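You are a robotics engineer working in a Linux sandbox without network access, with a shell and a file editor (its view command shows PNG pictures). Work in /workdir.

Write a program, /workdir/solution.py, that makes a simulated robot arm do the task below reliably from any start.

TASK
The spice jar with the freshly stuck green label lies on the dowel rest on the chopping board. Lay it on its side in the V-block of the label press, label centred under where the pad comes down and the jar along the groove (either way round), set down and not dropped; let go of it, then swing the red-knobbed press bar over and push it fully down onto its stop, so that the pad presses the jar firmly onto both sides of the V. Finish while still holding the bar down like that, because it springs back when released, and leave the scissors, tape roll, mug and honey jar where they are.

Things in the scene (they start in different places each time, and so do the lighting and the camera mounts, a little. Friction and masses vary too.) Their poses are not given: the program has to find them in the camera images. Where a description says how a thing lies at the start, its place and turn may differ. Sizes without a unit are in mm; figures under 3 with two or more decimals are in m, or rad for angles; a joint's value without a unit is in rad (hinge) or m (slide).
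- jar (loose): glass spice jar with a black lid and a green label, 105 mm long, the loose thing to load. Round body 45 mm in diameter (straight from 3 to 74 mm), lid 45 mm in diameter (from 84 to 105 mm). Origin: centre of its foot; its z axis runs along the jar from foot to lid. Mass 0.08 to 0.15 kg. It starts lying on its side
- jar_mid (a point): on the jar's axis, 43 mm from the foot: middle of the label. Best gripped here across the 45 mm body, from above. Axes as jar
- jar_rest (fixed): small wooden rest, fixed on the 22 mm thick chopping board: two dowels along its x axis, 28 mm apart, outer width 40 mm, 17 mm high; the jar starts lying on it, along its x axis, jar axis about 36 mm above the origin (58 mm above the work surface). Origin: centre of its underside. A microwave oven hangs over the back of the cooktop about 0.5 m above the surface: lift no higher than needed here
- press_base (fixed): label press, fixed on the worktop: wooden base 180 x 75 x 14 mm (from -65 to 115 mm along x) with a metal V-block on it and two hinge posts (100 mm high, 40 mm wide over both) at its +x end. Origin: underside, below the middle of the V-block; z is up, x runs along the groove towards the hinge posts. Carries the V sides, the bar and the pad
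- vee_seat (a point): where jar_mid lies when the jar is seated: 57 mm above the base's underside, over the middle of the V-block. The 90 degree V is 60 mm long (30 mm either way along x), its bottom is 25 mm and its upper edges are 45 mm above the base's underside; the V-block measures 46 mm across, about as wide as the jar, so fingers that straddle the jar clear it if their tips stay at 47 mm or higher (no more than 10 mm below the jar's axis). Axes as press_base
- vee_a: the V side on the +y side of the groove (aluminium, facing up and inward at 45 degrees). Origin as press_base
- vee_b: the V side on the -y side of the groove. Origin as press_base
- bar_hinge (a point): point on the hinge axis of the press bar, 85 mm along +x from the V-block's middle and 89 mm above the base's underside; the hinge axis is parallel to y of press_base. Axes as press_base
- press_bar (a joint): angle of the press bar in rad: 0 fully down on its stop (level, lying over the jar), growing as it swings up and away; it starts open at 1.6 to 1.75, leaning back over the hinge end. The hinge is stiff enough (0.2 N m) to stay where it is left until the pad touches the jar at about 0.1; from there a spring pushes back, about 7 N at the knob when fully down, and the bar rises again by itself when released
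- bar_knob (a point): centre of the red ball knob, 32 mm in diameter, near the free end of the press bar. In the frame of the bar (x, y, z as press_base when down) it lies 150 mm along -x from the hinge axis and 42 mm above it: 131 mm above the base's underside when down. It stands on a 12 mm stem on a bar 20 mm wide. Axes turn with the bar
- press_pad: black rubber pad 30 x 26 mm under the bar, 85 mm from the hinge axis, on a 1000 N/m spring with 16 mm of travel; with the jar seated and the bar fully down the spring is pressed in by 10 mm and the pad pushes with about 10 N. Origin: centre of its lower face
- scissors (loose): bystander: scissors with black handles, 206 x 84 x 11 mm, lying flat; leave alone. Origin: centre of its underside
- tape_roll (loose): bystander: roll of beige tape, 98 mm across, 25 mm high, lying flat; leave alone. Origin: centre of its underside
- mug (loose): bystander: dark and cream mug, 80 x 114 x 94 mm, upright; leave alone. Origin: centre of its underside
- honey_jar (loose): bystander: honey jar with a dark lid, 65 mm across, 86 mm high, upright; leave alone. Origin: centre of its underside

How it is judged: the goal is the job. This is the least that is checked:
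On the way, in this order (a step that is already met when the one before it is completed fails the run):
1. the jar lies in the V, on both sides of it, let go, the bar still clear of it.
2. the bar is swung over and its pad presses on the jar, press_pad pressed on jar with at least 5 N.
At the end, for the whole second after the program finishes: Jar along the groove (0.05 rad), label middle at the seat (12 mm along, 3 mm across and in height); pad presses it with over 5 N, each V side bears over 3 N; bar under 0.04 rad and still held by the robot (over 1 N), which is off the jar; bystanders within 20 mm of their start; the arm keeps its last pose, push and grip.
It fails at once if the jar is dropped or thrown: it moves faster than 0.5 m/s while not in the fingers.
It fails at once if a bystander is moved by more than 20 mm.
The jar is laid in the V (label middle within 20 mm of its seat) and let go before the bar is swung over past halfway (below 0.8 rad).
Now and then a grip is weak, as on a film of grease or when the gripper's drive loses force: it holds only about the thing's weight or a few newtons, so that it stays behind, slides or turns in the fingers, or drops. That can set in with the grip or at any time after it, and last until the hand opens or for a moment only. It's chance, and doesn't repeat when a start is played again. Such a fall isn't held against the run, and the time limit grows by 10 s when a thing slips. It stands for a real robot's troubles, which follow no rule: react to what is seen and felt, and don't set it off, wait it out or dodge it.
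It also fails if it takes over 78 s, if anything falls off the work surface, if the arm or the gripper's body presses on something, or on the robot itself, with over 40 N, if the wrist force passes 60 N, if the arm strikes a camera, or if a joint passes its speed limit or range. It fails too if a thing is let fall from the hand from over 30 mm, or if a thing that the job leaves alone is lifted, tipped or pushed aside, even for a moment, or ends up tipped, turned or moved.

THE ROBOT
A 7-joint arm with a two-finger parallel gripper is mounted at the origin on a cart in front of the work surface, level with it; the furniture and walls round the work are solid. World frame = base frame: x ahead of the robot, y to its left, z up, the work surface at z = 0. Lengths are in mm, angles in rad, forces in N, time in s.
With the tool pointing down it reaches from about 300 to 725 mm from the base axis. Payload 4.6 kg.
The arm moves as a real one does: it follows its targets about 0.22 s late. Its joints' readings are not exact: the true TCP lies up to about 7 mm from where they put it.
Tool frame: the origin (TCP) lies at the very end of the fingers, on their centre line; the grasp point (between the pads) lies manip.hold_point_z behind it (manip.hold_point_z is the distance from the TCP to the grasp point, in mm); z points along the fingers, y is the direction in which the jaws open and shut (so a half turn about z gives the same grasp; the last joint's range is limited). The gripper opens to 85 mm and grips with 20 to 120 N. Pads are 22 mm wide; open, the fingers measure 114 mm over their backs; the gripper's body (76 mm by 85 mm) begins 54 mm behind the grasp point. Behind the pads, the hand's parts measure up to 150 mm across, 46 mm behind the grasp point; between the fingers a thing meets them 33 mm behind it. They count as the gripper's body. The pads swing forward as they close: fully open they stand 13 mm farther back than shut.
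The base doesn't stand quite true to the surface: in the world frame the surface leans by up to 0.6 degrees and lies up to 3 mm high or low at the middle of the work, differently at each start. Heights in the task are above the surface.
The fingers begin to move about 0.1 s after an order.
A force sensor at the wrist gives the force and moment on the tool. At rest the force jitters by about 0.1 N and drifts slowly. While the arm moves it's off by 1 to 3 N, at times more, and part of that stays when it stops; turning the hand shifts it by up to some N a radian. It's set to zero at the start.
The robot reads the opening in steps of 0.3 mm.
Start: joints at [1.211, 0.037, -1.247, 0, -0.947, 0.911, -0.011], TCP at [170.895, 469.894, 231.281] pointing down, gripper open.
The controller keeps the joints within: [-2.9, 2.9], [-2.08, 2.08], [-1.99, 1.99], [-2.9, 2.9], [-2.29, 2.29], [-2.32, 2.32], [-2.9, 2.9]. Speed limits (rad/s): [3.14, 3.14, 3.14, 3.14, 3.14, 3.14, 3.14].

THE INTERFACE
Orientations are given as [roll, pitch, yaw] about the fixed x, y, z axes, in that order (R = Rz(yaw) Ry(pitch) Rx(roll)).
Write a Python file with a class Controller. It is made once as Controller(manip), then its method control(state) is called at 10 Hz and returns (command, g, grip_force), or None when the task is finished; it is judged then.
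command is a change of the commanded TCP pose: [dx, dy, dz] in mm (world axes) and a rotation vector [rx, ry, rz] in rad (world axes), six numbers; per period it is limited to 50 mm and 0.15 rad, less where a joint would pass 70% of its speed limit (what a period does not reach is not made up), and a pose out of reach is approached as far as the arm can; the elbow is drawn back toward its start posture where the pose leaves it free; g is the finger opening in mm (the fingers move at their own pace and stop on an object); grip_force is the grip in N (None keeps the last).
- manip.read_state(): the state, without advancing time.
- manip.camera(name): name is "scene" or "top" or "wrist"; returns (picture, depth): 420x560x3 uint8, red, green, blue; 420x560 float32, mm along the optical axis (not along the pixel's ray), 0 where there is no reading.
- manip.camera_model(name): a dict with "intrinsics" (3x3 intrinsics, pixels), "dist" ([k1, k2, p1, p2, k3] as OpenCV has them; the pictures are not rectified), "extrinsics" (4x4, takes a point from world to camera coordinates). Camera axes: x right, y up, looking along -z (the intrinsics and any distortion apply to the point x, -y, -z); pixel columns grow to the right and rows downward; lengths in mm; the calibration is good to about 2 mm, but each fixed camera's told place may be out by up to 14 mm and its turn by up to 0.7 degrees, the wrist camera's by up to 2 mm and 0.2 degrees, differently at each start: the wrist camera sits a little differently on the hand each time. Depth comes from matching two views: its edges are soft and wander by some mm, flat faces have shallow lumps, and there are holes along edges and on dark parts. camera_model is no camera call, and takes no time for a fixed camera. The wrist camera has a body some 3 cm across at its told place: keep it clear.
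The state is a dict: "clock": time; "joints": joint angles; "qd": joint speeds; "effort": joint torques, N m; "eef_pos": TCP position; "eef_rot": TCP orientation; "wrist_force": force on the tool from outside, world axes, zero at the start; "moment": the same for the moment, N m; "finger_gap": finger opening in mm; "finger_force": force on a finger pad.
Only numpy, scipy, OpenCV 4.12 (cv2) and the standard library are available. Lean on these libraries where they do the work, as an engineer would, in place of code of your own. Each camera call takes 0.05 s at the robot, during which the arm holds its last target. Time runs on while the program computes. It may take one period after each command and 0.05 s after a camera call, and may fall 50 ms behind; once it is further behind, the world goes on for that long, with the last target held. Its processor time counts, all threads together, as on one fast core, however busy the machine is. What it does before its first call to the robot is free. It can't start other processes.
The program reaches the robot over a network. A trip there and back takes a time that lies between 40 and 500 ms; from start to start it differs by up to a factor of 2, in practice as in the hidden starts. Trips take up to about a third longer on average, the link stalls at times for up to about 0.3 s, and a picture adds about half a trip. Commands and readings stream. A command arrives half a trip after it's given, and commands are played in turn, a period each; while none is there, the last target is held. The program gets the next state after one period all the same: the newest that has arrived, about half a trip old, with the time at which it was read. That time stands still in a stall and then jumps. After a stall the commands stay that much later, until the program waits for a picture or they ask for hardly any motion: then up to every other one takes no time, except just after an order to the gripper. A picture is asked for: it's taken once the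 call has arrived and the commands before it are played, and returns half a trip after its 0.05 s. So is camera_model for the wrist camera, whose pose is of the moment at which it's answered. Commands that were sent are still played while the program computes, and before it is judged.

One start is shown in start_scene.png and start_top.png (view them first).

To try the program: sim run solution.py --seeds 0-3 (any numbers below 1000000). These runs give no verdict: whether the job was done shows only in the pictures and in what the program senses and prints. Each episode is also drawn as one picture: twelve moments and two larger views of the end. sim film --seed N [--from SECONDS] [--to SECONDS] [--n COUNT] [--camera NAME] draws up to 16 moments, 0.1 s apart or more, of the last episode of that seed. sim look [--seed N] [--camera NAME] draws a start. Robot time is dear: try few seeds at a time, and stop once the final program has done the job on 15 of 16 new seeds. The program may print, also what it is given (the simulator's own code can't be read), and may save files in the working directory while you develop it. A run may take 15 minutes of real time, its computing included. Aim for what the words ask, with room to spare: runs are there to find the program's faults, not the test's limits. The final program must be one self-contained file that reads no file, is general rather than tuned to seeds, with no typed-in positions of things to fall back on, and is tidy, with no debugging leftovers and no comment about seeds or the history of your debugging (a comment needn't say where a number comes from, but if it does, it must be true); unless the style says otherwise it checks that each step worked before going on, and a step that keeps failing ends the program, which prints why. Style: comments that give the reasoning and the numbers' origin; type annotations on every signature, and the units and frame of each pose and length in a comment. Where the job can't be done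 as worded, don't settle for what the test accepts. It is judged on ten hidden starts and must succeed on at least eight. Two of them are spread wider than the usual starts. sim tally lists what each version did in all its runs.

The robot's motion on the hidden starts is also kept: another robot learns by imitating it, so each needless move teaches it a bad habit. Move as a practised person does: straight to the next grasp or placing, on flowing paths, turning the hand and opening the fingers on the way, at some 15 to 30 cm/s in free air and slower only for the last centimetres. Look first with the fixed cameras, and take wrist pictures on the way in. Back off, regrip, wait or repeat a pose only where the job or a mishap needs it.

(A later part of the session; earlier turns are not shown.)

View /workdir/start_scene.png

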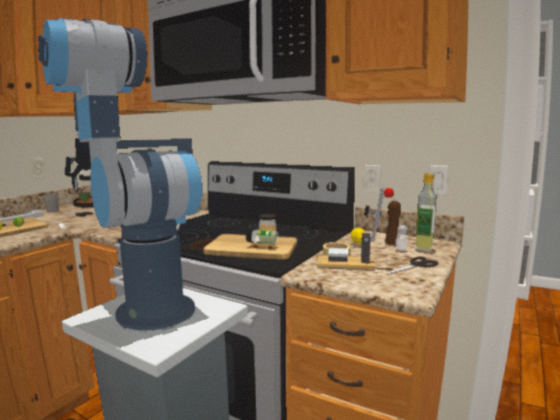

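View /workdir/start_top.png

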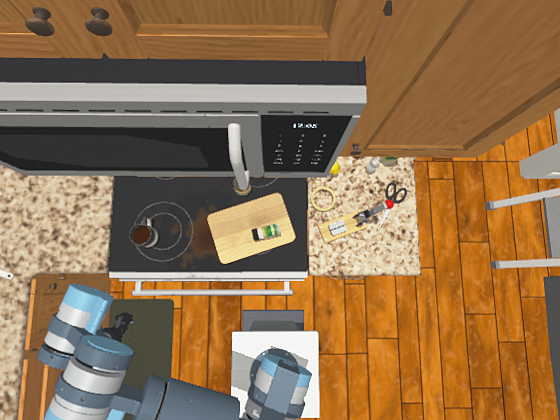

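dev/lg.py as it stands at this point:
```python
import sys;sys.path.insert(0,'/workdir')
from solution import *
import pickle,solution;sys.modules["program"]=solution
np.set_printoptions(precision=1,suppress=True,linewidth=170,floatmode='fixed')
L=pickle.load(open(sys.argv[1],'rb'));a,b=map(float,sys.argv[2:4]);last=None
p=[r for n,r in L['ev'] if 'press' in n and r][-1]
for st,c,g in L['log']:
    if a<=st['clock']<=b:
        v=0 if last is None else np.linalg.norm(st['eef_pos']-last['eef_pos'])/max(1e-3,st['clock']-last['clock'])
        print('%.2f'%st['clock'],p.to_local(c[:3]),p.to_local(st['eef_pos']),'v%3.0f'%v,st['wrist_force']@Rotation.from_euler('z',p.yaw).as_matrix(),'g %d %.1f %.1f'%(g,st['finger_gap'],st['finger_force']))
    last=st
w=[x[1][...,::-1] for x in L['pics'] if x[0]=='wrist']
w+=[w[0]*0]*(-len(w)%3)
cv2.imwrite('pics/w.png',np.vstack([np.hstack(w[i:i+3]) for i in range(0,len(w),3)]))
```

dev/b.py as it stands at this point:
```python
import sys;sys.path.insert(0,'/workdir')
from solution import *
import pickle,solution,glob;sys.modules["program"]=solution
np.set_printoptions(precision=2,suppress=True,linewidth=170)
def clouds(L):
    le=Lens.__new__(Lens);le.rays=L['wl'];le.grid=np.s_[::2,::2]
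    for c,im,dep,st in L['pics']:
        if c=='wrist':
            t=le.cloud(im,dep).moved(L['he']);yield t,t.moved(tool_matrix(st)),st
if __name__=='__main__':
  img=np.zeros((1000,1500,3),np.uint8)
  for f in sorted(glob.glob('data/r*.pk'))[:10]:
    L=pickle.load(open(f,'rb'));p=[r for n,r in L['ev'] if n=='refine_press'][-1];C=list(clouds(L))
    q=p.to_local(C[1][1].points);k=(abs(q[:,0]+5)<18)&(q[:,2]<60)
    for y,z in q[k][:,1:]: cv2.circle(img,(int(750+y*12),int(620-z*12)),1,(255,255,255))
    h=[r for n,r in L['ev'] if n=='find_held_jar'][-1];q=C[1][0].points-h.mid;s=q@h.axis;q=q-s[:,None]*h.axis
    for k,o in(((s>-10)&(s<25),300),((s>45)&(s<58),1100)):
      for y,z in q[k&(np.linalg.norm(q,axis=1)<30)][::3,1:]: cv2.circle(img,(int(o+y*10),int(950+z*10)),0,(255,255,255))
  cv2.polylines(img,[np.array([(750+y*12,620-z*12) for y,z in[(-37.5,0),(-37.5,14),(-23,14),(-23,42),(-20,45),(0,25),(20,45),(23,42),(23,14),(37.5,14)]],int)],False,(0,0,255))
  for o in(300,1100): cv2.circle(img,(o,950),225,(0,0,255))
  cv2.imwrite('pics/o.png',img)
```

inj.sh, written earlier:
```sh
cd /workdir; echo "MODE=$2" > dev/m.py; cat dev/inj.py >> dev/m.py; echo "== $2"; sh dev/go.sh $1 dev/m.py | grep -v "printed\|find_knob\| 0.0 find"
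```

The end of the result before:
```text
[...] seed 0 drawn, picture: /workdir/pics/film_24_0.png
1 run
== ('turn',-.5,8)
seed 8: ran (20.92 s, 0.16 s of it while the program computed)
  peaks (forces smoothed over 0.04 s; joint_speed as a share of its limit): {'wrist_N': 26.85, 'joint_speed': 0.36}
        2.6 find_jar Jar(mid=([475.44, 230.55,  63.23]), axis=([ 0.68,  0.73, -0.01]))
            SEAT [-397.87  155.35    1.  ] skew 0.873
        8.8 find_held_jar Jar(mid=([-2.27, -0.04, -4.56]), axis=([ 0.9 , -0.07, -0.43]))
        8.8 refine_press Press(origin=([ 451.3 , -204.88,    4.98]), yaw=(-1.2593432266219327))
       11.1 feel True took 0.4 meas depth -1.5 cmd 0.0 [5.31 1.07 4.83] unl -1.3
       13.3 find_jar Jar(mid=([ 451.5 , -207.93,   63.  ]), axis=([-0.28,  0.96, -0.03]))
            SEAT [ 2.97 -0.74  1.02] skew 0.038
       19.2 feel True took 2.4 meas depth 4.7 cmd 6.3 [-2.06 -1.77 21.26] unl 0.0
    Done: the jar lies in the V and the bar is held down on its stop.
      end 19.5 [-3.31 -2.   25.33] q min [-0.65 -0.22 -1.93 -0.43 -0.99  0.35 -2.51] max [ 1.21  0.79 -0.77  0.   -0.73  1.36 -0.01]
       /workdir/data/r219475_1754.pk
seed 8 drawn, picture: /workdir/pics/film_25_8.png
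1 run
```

```bash
cd /workdir; python3 dev/lg.py data/r219363_1696.pk 3.8 7;  sh dev/inj.sh 5 "('turn',.55,8)"; sh dev/inj.sh 7 "('turn',.95,2)"
```

```text
3.84 [-547.7   32.9   56.5] [-549.8   31.0   73.0] v 68 [ 1.9 -0.8 -0.5] g 66 65.9 0.0
3.94 [-547.7   32.9   56.5] [-549.2   32.0   67.2] v 59 [ 1.5 -0.9  0.3] g 66 65.9 0.0
4.04 [-547.7   32.9   56.5] [-548.6   32.8   62.7] v 46 [ 2.0 -0.2  0.7] g 66 65.9 0.0
4.14 [-547.7   32.9   56.5] [-548.2   33.3   59.9] v 30 [ 1.6 -1.0 -0.2] g 0 65.9 0.0
4.24 [-547.7   32.9   56.5] [-547.8   33.4   58.3] v 16 [ 1.4 -0.4  0.2] g 0 65.9 0.0
4.34 [-547.7   32.9   56.5] [-547.7   33.4   57.5] v  8 [ 1.3 -0.5  0.5] g 0 65.4 0.0
4.44 [-547.7   32.9   56.5] [-547.8   33.3   57.1] v  4 [ 1.4 -0.6  0.2] g 0 51.5 0.0
4.54 [-547.7   32.9   59.0] [-547.7   33.6   57.1] v  3 [2.2 0.4 2.8] g 0 44.3 32.7
4.64 [-547.7   32.9   66.4] [-547.7   33.6   57.1] v  0 [3.6 0.5 5.0] g 0 44.3 32.9
4.74 [-547.7   32.9   78.7] [-547.7   33.5   57.0] v  1 [3.1 2.2 3.9] g 0 44.3 32.3
4.84 [-547.7   32.9   94.7] [-547.8   32.6   57.1] v  9 [ 1.2 -0.9 -0.9] g 0 44.9 10.4
4.94 [-547.7   32.9  107.1] [-548.0   32.1   60.7] v 37 [ 1.0 -1.0 -1.2] g 0 44.9 9.2
5.04 [-547.7   32.9  114.5] [-547.8   32.7   69.0] v 83 [ 1.2  0.3 -0.6] g 0 44.6 3.3
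5.14 [-547.7   32.9  116.9] [-547.7   33.9   81.6] v126 [3.2 2.1 5.1] g 0 34.2 4.2
5.24 [-547.7   32.9  116.9] [-547.9   33.0   93.8] v122 [ 1.7 -1.2  0.4] g 0 18.2 0.0
5.34 [-547.7   32.9  116.9] [-547.9   33.1  104.3] v105 [ 0.9 -0.6 -0.4] g 0 1.9 0.0
5.44 [-547.7   32.9  116.9] [-547.9   33.1  111.2] v 69 [ 1.4 -0.8 -0.1] g 0 0.0 0.0
5.54 [-547.7   32.9  116.9] [-547.9   33.0  114.5] v 34 [ 1.5 -0.5  0.1] g 66 0.0 0.0
5.64 [-547.7   32.9  116.9] [-547.9   32.9  115.9] v 14 [ 1.5 -0.9 -0.1] g 66 0.0 0.0
5.74 [-547.7   32.9  116.9] [-547.9   32.9  116.5] v  6 [ 1.5 -0.7 -0.0] g 66 0.5 0.0
5.84 [-547.7   32.9  116.9] [-547.8   32.9  116.8] v  3 [ 1.6 -0.6 -0.1] g 66 14.7 0.0
5.94 [-547.7   32.9  116.9] [-547.8   32.9  116.9] v  1 [ 1.5 -0.7 -0.0] g 66 29.6 0.0
6.04 [-547.7   32.9  116.9] [-547.8   32.9  117.0] v  1 [ 1.9 -0.5  0.0] g 66 44.6 0.0
6.14 [-547.7   32.9  116.8] [-547.8   32.9  117.0] v  0 [ 1.4 -0.6  0.0] g 85 59.3 0.0
6.24 [-547.7   32.9  116.3] [-547.8   33.0  117.1] v  0 [ 1.7 -0.8  0.0] g 85 65.9 0.0
6.34 [-547.7   32.9  115.5] [-547.9   33.0  117.3] v  2 [ 1.8 -0.7  0.1] g 85 66.5 0.0
6.44 [-547.7   32.9  114.3] [-548.5   32.6  117.4] v  6 [ 1.6 -0.4 -0.1] g 85 79.6 0.0
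6.54 [-547.7   32.9  112.9] [-548.7   31.8  116.8] v 11 [ 1.6 -0.4 -0.4] g 85 84.9 0.0
6.64 [-547.7   32.9  111.8] [-548.6   31.3  116.0] v 10 [ 1.3 -0.4  0.3] g 85 84.9 0.0
6.74 [-547.7   32.9  111.0] [-548.3   30.9  114.7] v 13 [ 2.0 -1.2  0.5] g 85 84.9 0.0
6.84 [-547.7   32.9  110.5] [-547.7   31.3  113.5] v 14 [ 1.4  0.1 -0.5] g 85 84.9 0.0
6.94 [-547.7   32.9  110.3] [-547.0   32.2  112.5] v 15 [ 0.2  0.2 -0.3] g 85 84.9 0.0
== ('turn',.55,8)
seed 5: ran (27.72 s, 0.13 s of it while the program computed)
  peaks (forces smoothed over 0.04 s; joint_speed as a share of its limit): {'wrist_N': 23.91, 'joint_speed': 0.51}
        2.3 find_jar Jar(mid=([436.31, 248.33,  61.44]), axis=([0.68, 0.73, 0.  ]))
            SEAT [-540.68   47.08    1.  ] skew 0.732
        8.9 find_held_jar Jar(mid=([ -4.96,   0.43, -11.61]), axis=([0.85, 0.01, 0.53]))
        8.9 refine_press Press(origin=([ 431.95, -298.13,   -1.18]), yaw=(-1.5128773635396646))
       12.6 find_held_jar Jar(mid=([ -5.34,   0.44, -11.87]), axis=([0.85, 0.01, 0.53]))
       15.2 feel True took 0.7 meas depth 0.1 cmd 1.2 [-2.93 -0.99  4.7 ] unl -1.0
       21.1 find_jar Jar(mid=([ 430.7 , -303.98,   54.87]), axis=([ 0.06, -1.  , -0.01]))
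            SEAT [ 5.77 -1.59 -0.94] skew 0.009
       26.0 feel True took 1.4 meas depth 1.6 cmd 3.1 [-4.02 -5.05 19.48] unl 0.5
    Done: the jar lies in the V and the bar is held down on its stop.
      end 26.3 [-4.94 -5.41 22.39] q min [-0.84 -0.36 -1.99 -0.58 -1.48 -0.42 -2.44] max [ 1.21  0.31 -0.9   0.39 -0.74  1.12  1.69]
       /workdir/data/r219596_1799.pk
seed 5 drawn, picture: /workdir/pics/film_26_5.png
1 run
== ('turn',.95,2)
seed 7: ran (26.43 s, 0.14 s of it while the program computed)
  peaks (forces smoothed over 0.04 s; joint_speed as a share of its limit): {'wrist_N': 23.65, 'joint_speed': 0.59}
        2.5 find_jar Jar(mid=([471.13, 210.93,  64.95]), axis=([0.43, 0.9 , 0.  ]))
            SEAT [-509.27   12.15    1.  ] skew 0.465
    Attempt 1: the jar slipped out of the fingers.
        8.7 find_jar Jar(mid=([471.6 , 211.33,  64.81]), axis=([0.44, 0.9 , 0.  ]))
        9.8 find_jar Jar(mid=([471.74, 211.19,  64.77]), axis=([ 0.43,  0.9 , -0.  ]))
            SEAT [-509.51   12.77    0.82] skew 0.462
       14.5 find_held_jar Jar(mid=([-3.23, -0.86, -9.43]), axis=([1.  , 0.01, 0.01]))
       14.5 refine_press Press(origin=([ 468.61, -308.5 ,    2.59]), yaw=(-1.541586678745334))
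       16.8 feel True took 0.6 meas depth -0.2 cmd 0.6 [-5.85  0.97  6.14] unl -1.0
       19.0 find_jar Jar(mid=([ 467.25, -310.26,   59.71]), axis=([-0.03,  1.  , -0.02]))
            SEAT [ 1.71 -1.42  0.12] skew 0.020
       24.7 feel True took 2.1 meas depth 3.4 cmd 4.9 [-2.16 -3.51 19.15] unl -0.1
    Done: the jar lies in the V and the bar is held down on its stop.
      end 25.0 [-3.48 -3.66 22.81] q min [-0.81 -0.27 -1.99 -0.   -1.72 -0.38 -2.38] max [ 1.21  0.41 -0.77  1.   -0.7   1.2  -0.01]
       /workdir/data/r219714_1823.pk
seed 7 drawn, picture: /workdir/pics/film_27_7.png
1 run
```

```bash
cd /workdir; sim film --seed 5 --from 9 --to 21 --n 16 --camera scene; sh dev/inj.sh 7 "('turn',.95,5)"; cat > dev/q.py <<'E'
from b import *
L=pickle.load(open(sys.argv[1] if len(sys.argv)>1 else sorted(glob.glob('data/r*.pk'))[-1],'rb'))
for st,c,g in L['log'][40::5]: print('%.1f'%st['clock'],st['joints'],st['eef_pos'].round(),(st['eef_pos']-c[:3]).round(),st['wrist_force'].round(),round(st['finger_gap']),round(st['finger_force']))
E
python3 dev/q.py
```

```text
picture: /workdir/pics/part_1_5.png
== ('turn',.95,5)
seed 7: ran (43.58 s, 0.16 s of it while the program computed)
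  peaks (forces smoothed over 0.04 s; joint_speed as a share of its limit): {'wrist_N': 46.81, 'joint_speed': 0.59}
        2.6 find_jar Jar(mid=([471.22, 210.91,  64.96]), axis=([ 0.43,  0.9 , -0.  ]))
            SEAT [-509.27   12.15    1.  ] skew 0.462
        9.6 find_held_jar Jar(mid=([-10.01,  -0.71, -11.05]), axis=([0.57, 0.01, 0.82]))
        9.6 refine_press Press(origin=([ 469.22, -309.09,    2.44]), yaw=(-1.5455466932274475))
       13.4 find_held_jar Jar(mid=([-10.26,  -0.42, -11.31]), axis=([0.57, 0.01, 0.82]))
       17.0 feel True took 1.4 meas depth 3.3 cmd 4.6 [-5.86 21.16 14.32] unl -0.8
       23.1 find_jar Jar(mid=([ 467.41, -318.58,   59.61]), axis=([ 0.02, -1.  , -0.  ]))
            SEAT [ 9.44 -2.05  0.17] skew 0.010
    Attempt 1: the jar does not lie properly in the V.
       25.1 find_jar Jar(mid=([ 467.47, -316.69,   59.58]), axis=([ 0.02, -1.  , -0.  ]))
       25.7 find_jar Jar(mid=([ 467.55, -316.3 ,   59.85]), axis=([ 0.02, -1.  , -0.  ]))
            SEAT [ 7.16 -1.85  0.41] skew 0.003
       27.8 find_jar Jar(mid=([ 467.53, -319.23,   59.86]), axis=([ 0.02, -1.  , -0.01]))
            SEAT [10.1  -1.94  0.41] skew 0.009
    Attempt 2: the jar does not lie properly in the V.
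       29.8 find_jar Jar(mid=([ 467.51, -316.34,   59.59]), axis=([ 0.02, -1.  , -0.  ]))
       30.4 find_jar Jar(mid=([ 467.57, -316.7 ,   59.69]), axis=([ 0.02, -1.  , -0.  ]))
            SEAT [ 7.57 -1.84  0.25] skew 0.003
       32.4 find_jar Jar(mid=([ 467.22, -318.32,   59.67]), axis=([ 0.03, -1.  , -0.01]))
            SEAT [ 9.17 -2.24  0.23] skew 0.007
    Attempt 3: the jar does not lie properly in the V.
       34.4 find_jar Jar(mid=([ 467.45, -316.48,   59.58]), axis=([ 0.02, -1.  , -0.  ]))
       35.0 find_jar Jar(mid=([ 467.68, -316.65,   59.74]), axis=([ 0.02, -1.  , -0.  ]))
            SEAT [ 7.52 -1.73  0.3 ] skew 0.008
       37.1 find_jar Jar(mid=([ 467.49, -319.51,   59.62]), axis=([ 0.02, -1.  , -0.01]))
            SEAT [10.38 -1.99  0.18] skew 0.009
    Attempt 4: the jar does not lie properly in the V.
       39.1 find_jar Jar(mid=([ 467.47, -316.35,   59.6 ]), axis=([ 0.02, -1.  , -0.01]))
       39.7 find_jar Jar(mid=([ 467.55, -317.04,   59.81]), axis=([ 0.02, -1.  , -0.  ]))
            SEAT [ 7.9  -1.87  0.37] skew 0.004
       41.8 find_jar Jar(mid=([ 467.26, -318.28,   59.61]), axis=([ 0.02, -1.  , -0.  ]))
            SEAT [ 9.14 -2.19  0.16] skew 0.005
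    Attempt 5: the jar does not lie properly in the V.
    Stopped: the jar is not in the V after 5 attempts.
      end 41.9 [-0.06 -0.08 -0.16] q min [-0.69 -0.27 -1.99 -0.99 -1.71 -0.37 -2.29] max [ 1.21  0.41 -0.77  1.01 -0.75  1.21  2.08]
       /workdir/data/r219891_1880.pk
seed 7 drawn, picture: /workdir/pics/film_28_7.png
1 run
4.7 [-0.52  0.17 -1.99  0.99 -1.62 -0.33 -2.1 ] [474. 215.  67.] [1. 0. 5.] [-1. -2.  0.] 66 0
5.2 [-0.53  0.2  -1.99  1.01 -1.63 -0.35 -2.14] [473. 215.  62.] [-0.  0. -3.] [-2. -1.  3.] 44 33
5.7 [-0.53  0.19 -1.98  1.   -1.64 -0.35 -2.11] [473. 214.  71.] [  0.  -0. -44.] [-1. -2. -1.] 44 32
6.2 [-0.51  0.09 -1.93  0.97 -1.71 -0.35 -1.98] [473. 215. 113.] [ 0.  1. -2.] [-1. -1. -0.] 44 32
6.7 [-0.1   0.04 -1.61  0.54 -1.64 -0.28 -1.32] [464. 217. 108.] [-9.  2. -7.] [-1. -2. -1.] 44 32
7.2 [ 0.37  0.28 -1.16  0.05 -1.47  0.2  -0.76] [472. 213. 114.] [-3. 25.  1.] [ 0.  0. -1.] 44 32
7.7 [ 0.35  0.26 -1.19  0.   -1.37  0.32 -0.81] [476. 179. 113.] [ -9. 113.   1.] [ 1.  1. -2.] 44 32
8.2 [ 0.11  0.17 -1.29  0.   -1.32  0.36 -1.16] [487.  60. 112.] [ -9. 120.   0.] [ 0. -0. -1.] 44 32
8.7 [-0.15  0.18 -1.3   0.   -1.23  0.44 -1.54] [498. -67. 112.] [-10. 121.   0.] [ 0.  0. -2.] 44 32
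9.2 [-0.37  0.28 -1.2   0.   -1.11  0.56 -1.89] [ 509. -193.  112.] [-7. 88.  0.] [ 0.  0. -2.] 44 32
9.7 [-0.51  0.39 -1.09  0.   -0.99  0.67 -2.1 ] [ 516. -279.  112.] [ 1.  4. -0.] [-0.  0. -1.] 44 32
10.5 [-0.5   0.36 -1.13 -0.   -0.96  0.69 -2.1 ] [ 512. -278.  114.] [ 24. -41.  -7.] [-0. -1. -0.] 44 32
11.0 [-0.36  0.17 -1.33 -0.11 -1.    0.59 -1.58] [ 488. -236.  121.] [ 11. -19.  -3.] [ 1.  0. -1.] 44 32
11.4 [-0.23  0.08 -1.44 -0.23 -1.02  0.54 -1.07] [ 479. -221.  123.] [  8. -14.  -3.] [-0.  0. -2.] 44 32
12.0 [-0.06  0.02 -1.56 -0.4  -1.02  0.51 -0.34] [ 473. -210.  125.] [ 4. -8. -2.] [-0. -1. -1.] 44 32
12.5 [ 0.12  0.01 -1.65 -0.57 -1.03  0.52  0.43] [ 469. -204.  127.] [ 2. -4. -1.] [-1. -2. -0.] 44 32
13.0 [ 0.27  0.06 -1.72 -0.73 -1.02  0.56  1.2 ] [ 467. -200.  127.] [ 0. -1. -0.] [-1. -1. -0.] 44 32
13.5 [ 0.37  0.14 -1.75 -0.85 -1.01  0.62  1.9 ] [ 467. -199.  128.] [0. 3. 0.] [-2. -1. -1.] 44 32
14.5 [ 0.38  0.17 -1.77 -0.88 -1.    0.63  2.07] [ 467. -207.  127.] [-2. 81.  4.] [-2.  0. -1.] 44 32
15.0 [ 0.21  0.14 -1.82 -0.95 -0.97  0.52  1.99] [ 469. -292.  122.] [-0. 32. 31.] [-3. -1.  0.] 44 32
15.5 [ 0.13  0.19 -1.85 -0.98 -0.92  0.47  2.01] [ 470. -323.   89.] [ 0.  1. 25.] [-3.  5. -0.] 44 33
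16.0 [ 0.13  0.24 -1.86 -0.99 -0.9   0.46  2.06] [ 470. -323.   64.] [1. 1. 1.] [-3. 11.  1.] 44 33
16.5 [ 0.13  0.24 -1.86 -0.99 -0.89  0.46  2.06] [ 470. -323.   62.] [1. 1. 2.] [-3. 11.  1.] 44 33
17.0 [ 0.13  0.25 -1.86 -0.99 -0.89  0.46  2.07] [ 470. -323.   60.] [1. 1. 1.] [-6. 21. 14.] 44 34
17.5 [ 0.13  0.25 -1.86 -0.99 -0.89  0.46  2.07] [ 469. -324.   59.] [  0. -10.  -7.] [-2. -1.  0.] 66 0
18.0 [ 0.17  0.23 -1.86 -0.97 -0.91  0.48  2.06] [ 469. -307.   70.] [  1. -65. -36.] [-2. -2.  1.] 66 0
18.5 [ 0.31  0.17 -1.81 -0.91 -0.97  0.58  2.03] [ 468. -242.  107.] [  1. -24. -12.] [-2. -0.  1.] 66 0
19.0 [ 0.28  0.09 -1.76 -0.8  -0.99  0.58  1.51] [ 466. -217.  119.] [-0. -9. -5.] [-1. -1.  0.] 66 0
19.5 [ 0.17  0.01 -1.71 -0.65 -0.99  0.56  0.77] [ 465. -207.  123.] [-2. -4. -2.] [-1. -1.  0.] 66 0
20.0 [ 0.03 -0.03 -1.65 -0.48 -0.98  0.56  0.01] [ 465. -202.  125.] [-1. -2. -2.] [-0. -2. -0.] 66 0
20.5 [-0.13 -0.02 -1.57 -0.3  -0.96  0.59 -0.74] [ 466. -200.  127.] [-1. -0. -1.] [-1. -1. -0.] 66 0
21.0 [-0.3   0.02 -1.49 -0.12 -0.94  0.65 -1.48] [ 466. -198.  127.] [-1.  1. -0.] [ 0.  0. -0.] 66 0
21.5 [-0.41  0.07 -1.43 -0.01 -0.93  0.71 -1.97] [ 466. -198.  128.] [ -1.  17. -37.] [-0.  1. -1.] 66 0
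22.0 [-0.46  0.1  -1.32  0.   -0.93  0.8  -2.05] [ 467. -223.  168.] [ -2.  85. -45.] [-1.  0.  1.] 66 0
22.5 [-0.59  0.23 -1.08  0.   -0.87  0.97 -2.18] [ 469. -306.  220.] [ -1.  52. -60.] [-0. -0. -0.] 66 0
23.0 [-0.66  0.36 -0.83  0.   -0.79  1.16 -2.26] [ 471. -361.  279.] [-0. 23. -4.] [-0. -0. -0.] 66 0
23.8 [-0.69  0.41 -0.77  0.   -0.76  1.21 -2.29] [ 471. -384.  283.] [  1. -27.   5.] [-1.  1. -0.] 66 0
24.3 [-0.65  0.34 -0.87  0.   -0.8   1.14 -2.25] [ 471. -352.  273.] [  2. -35.  91.] [-0.  0.  1.] 85 0
24.8 [-0.61  0.25 -1.15  0.   -0.83  0.91 -2.2 ] [ 470. -320.  176.] [ 1. 19. 64.] [-1.  1.  0.] 85 0
25.6 [-0.64  0.3  -1.24  0.   -0.79  0.82 -2.23] [ 469. -338.  112.] [0. 0. 0.] [-0.  0.  1.] 85 0
26.4 [-0.64  0.3  -1.24  0.   -0.79  0.81 -2.23] [ 469. -338.  112.] [ -0.  -6. -46.] [-0.  0.  0.] 85 0
26.9 [-0.62  0.27 -1.17  0.   -0.82  0.89 -2.22] [ 469. -329.  162.] [ -0. -10. -86.] [-0. -0.  1.] 85 0
27.4 [-0.61  0.27 -0.98  0.   -0.83  1.06 -2.21] [ 470. -323.  251.] [ -1.  58. -31.] [-0.  1.  0.] 85 0
27.9 [-0.69  0.4  -0.78  0.   -0.76  1.2  -2.28] [ 471. -378.  282.] [ 0.  6. -0.] [-0. -0.  0.] 85 0
28.7 [-0.69  0.41 -0.78  0.   -0.75  1.21 -2.29] [ 471. -382.  283.] [  1. -52.  28.] [-1. -0. -0.] 85 0
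29.2 [-0.62  0.28 -0.99  0.   -0.82  1.06 -2.22] [ 471. -330.  246.] [  2.  -3. 109.] [-0.  1.  0.] 85 0
29.7 [-0.62  0.27 -1.21  0.   -0.81  0.85 -2.22] [ 469. -329.  137.] [ 1. 11. 25.] [-1. -0. -1.] 85 0
30.4 [-0.64  0.3  -1.24  0.   -0.79  0.82 -2.23] [ 469. -339.  112.] [ 0.  0. -3.] [-0.  0.  0.] 85 0
31.2 [-0.64  0.29 -1.22  0.   -0.79  0.83 -2.23] [ 468. -339.  120.] [ -1. -21. -66.] [-1.  0. -1.] 85 0
31.7 [-0.61  0.25 -1.12  0.   -0.83  0.94 -2.2 ] [ 469. -318.  194.] [ -1.  22. -79.] [-1.  1. -0.] 85 0
32.2 [-0.64  0.33 -0.88  0.   -0.8   1.14 -2.24] [ 471. -346.  274.] [-0. 38. -9.] [-0.  0. -0.] 85 0
33.0 [-0.69  0.41 -0.77  0.   -0.75  1.21 -2.29] [ 471. -384.  283.] [  0. -12.   1.] [-0.  0. -0.] 85 0
33.5 [-0.67  0.36 -0.83  0.   -0.77  1.18 -2.26] [ 471. -365.  279.] [  1. -48.  71.] [-0. -0.  0.] 85 0
34.0 [-0.61  0.25 -1.11  0.   -0.83  0.96 -2.2 ] [ 470. -320.  200.] [ 2. 17. 86.] [-1.  1. -1.] 85 0
34.5 [-0.63  0.29 -1.24  0.   -0.79  0.83 -2.23] [ 469. -336.  118.] [0. 3. 6.] [-0. -0. -0.] 85 0
35.6 [-0.64  0.29 -1.24  0.   -0.79  0.82 -2.23] [ 469. -338.  112.] [  0.  -2. -26.] [-0.  0.  0.] 85 0
36.1 [-0.63  0.28 -1.19  0.   -0.81  0.87 -2.22] [ 469. -334.  148.] [ -1. -19. -81.] [-0. -0.  0.] 85 0
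36.6 [-0.61  0.25 -1.03  0.   -0.84  1.02 -2.2 ] [ 470. -318.  235.] [ -1.  54. -47.] [-1.  0.  0.] 85 0
37.1 [-0.68  0.38 -0.8   0.   -0.77  1.19 -2.27] [ 471. -371.  282.] [ 0. 13. -1.] [-0. -0.  1.] 85 0
37.9 [-0.69  0.41 -0.77  0.   -0.75  1.21 -2.29] [ 471. -384.  283.] [  1. -42.  14.] [-0.  0.  0.] 77 0
38.4 [-0.64  0.3  -0.93  0.   -0.8   1.11 -2.23] [ 471. -340.  262.] [  2. -19. 105.] [0. 1. 1.] 85 0
38.9 [-0.61  0.26 -1.19  0.   -0.81  0.88 -2.21] [ 470. -324.  154.] [ 1. 16. 42.] [-1.  1. -0.] 85 0
39.7 [-0.64  0.3  -1.24  0.   -0.79  0.82 -2.23] [ 469. -339.  112.] [0. 0. 0.] [-0.  1.  0.] 85 0
40.5 [-0.64  0.3  -1.23  0.   -0.79  0.82 -2.23] [ 469. -339.  114.] [ -0. -14. -60.] [-1. -0. -0.] 85 0
41.0 [-0.61  0.25 -1.15  0.   -0.83  0.91 -2.21] [ 469. -323.  177.] [ -0.   4. -86.] [-0.  0. -1.] 85 0
41.5 [-0.63  0.29 -0.93  0.   -0.82  1.1  -2.22] [ 471. -333.  264.] [ -1.  51. -18.] [-0.  1. -0.] 85 0
```

View /workdir/pics/part_1_5.png

```bash
cd /workdir; python3 dev/lg.py data/r219891_1880.pk 14.6 17.6
```

View /workdir/pics/w.png

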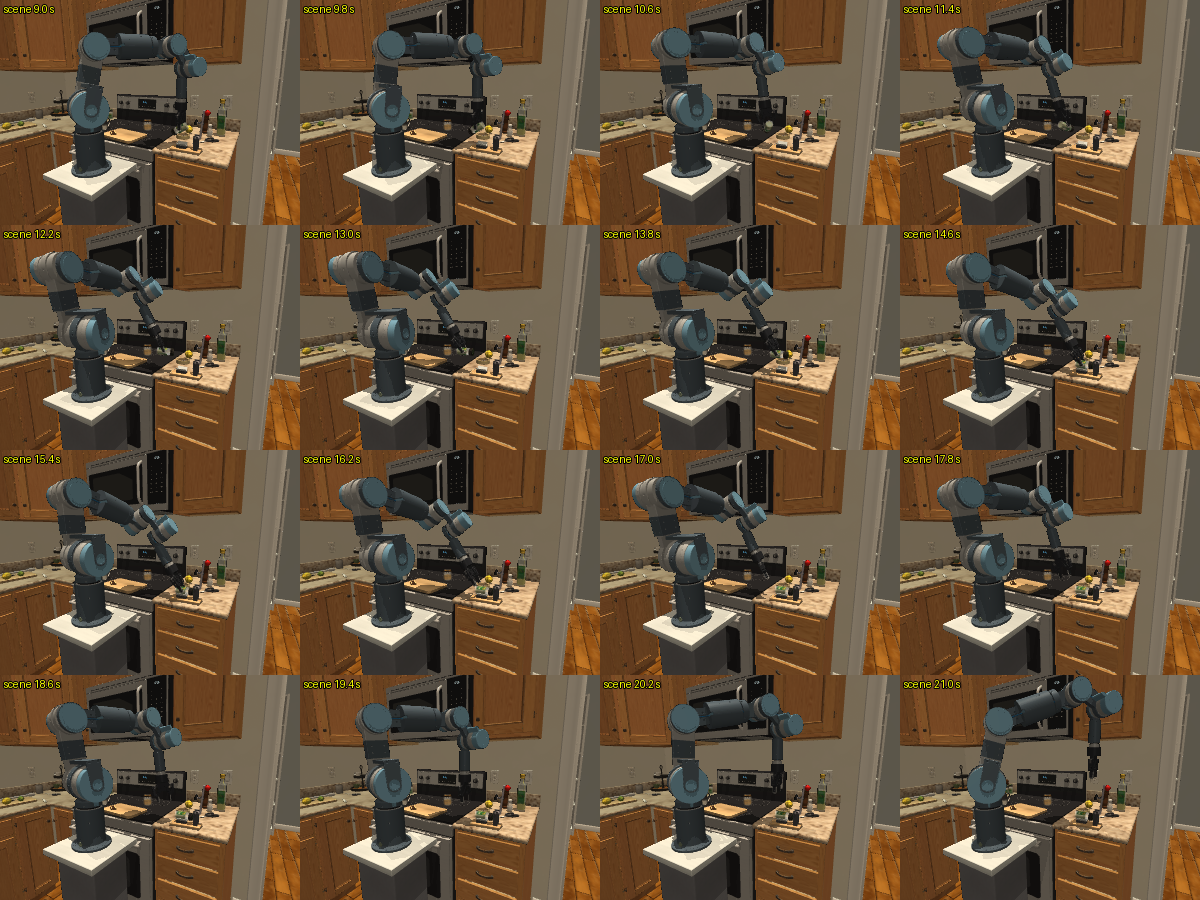

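```text
14.64 [ -3.1  -0.3 117.5] [-91.0   0.2 124.7] v110 [-0.4 -2.6 -1.3] g 0 43.8 32.4
14.74 [  9.5  -0.3 112.9] [-74.9   0.3 124.3] v160 [-0.1 -3.1 -0.7] g 0 43.8 32.4
14.84 [ 14.8  -0.3 107.4] [-55.6   0.4 123.5] v194 [ 0.1 -1.6 -0.6] g 0 43.8 32.4
14.94 [ 15.1  -0.3 100.0] [-35.6   0.4 122.0] v200 [ 0.8 -2.6  1.2] g 0 43.8 32.4
15.04 [15.1 -0.3 88.5] [-17.1   0.3 119.6] v187 [ 1.0 -2.8  0.1] g 0 43.8 32.4
15.14 [15.1 -0.3 78.6] [ -2.2   0.2 116.3] v153 [ 0.8 -2.2 -0.6] g 0 43.8 32.4
15.22 [15.1 -0.3 70.9] [  5.5   0.1 112.7] v113 [ 0.8 -1.8 -0.3] g 0 43.8 32.4
15.34 [15.1 -0.3 65.4] [ 11.8  -0.1 104.3] v 84 [ 0.8 -2.3  0.3] g 0 43.8 32.4
15.44 [15.1 -0.3 62.1] [13.6 -0.0 95.2] v 93 [-0.2 -2.3 -0.6] g 0 43.8 32.4
15.53 [15.1 -0.3 61.0] [14.2  0.2 86.4] v 96 [-5.6 -3.1 -0.1] g 0 43.8 32.7
15.64 [15.1 -0.3 61.0] [14.1  0.5 77.0] v 87 [-7.7 -2.5  0.9] g 0 43.8 32.9
15.74 [15.1 -0.3 61.0] [14.1  0.6 70.2] v 68 [-9.3 -1.9  0.4] g 0 43.8 32.9
15.84 [15.1 -0.3 61.0] [14.0  0.6 65.4] v 48 [-10.3  -2.2   1.2] g 0 43.8 33.0
15.94 [15.1 -0.3 60.9] [14.0  0.6 62.6] v 28 [-10.3  -2.5   1.2] g 0 43.8 33.0
16.04 [15.1 -0.3 60.3] [14.0  0.6 61.3] v 13 [-10.6  -2.3   1.5] g 0 43.8 33.0
16.14 [15.1 -0.3 59.7] [14.0  0.6 60.8] v  5 [-10.4  -2.5   1.3] g 0 43.8 33.0
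16.24 [15.1 -0.3 59.1] [14.0  0.6 60.6] v  2 [-10.1  -2.4   1.2] g 0 43.8 33.0
16.34 [15.1 -0.3 58.7] [14.0  0.6 60.4] v  2 [-10.2  -2.3   1.2] g 0 43.8 33.0
16.44 [15.1 -0.3 58.3] [14.0  0.6 60.0] v  4 [-10.4  -2.2   1.3] g 0 43.8 33.0
16.54 [15.1 -0.3 57.8] [14.0  0.7 59.5] v  5 [-10.6  -2.3   1.3] g 0 43.8 33.0
16.64 [15.1 -0.3 57.3] [14.0  0.7 59.0] v  5 [-10.7  -2.3   1.2] g 0 43.8 33.0
16.74 [15.1 -0.3 56.8] [13.9  0.7 58.5] v  5 [-10.4  -2.2   1.3] g 0 43.8 33.0
16.84 [15.1 -0.3 56.4] [14.0  0.6 58.1] v  4 [-10.2  -2.7   1.4] g 0 43.8 33.0
16.94 [15.1 -0.3 56.4] [14.0  0.6 57.8] v  3 [-10.9  -3.0   3.9] g 0 43.8 33.0
17.04 [15.1 -0.3 56.4] [14.2  0.6 57.6] v  2 [-21.3  -5.3  14.3] g 66 43.8 34.0
17.14 [15.1 -0.3 56.4] [14.2  0.6 57.5] v  1 [-30.8  -7.7  24.1] g 66 43.8 35.1
17.24 [15.1 -0.3 56.4] [14.3  0.6 57.5] v  1 [-35.0 -10.3  29.9] g 66 43.8 35.6
17.34 [15.1 -0.3 56.4] [14.5  0.4 57.1] v  5 [ 0.4 -2.4  0.6] g 66 48.6 0.0
17.44 [12.6 -0.3 58.2] [14.8 -0.1 56.4] v  9 [ 0.6 -2.6  0.3] g 66 63.0 0.0
17.54 [ 4.9 -0.3 63.4] [15.0 -0.2 56.4] v  2 [ 0.5 -2.4  0.5] g 66 65.9 0.0
```

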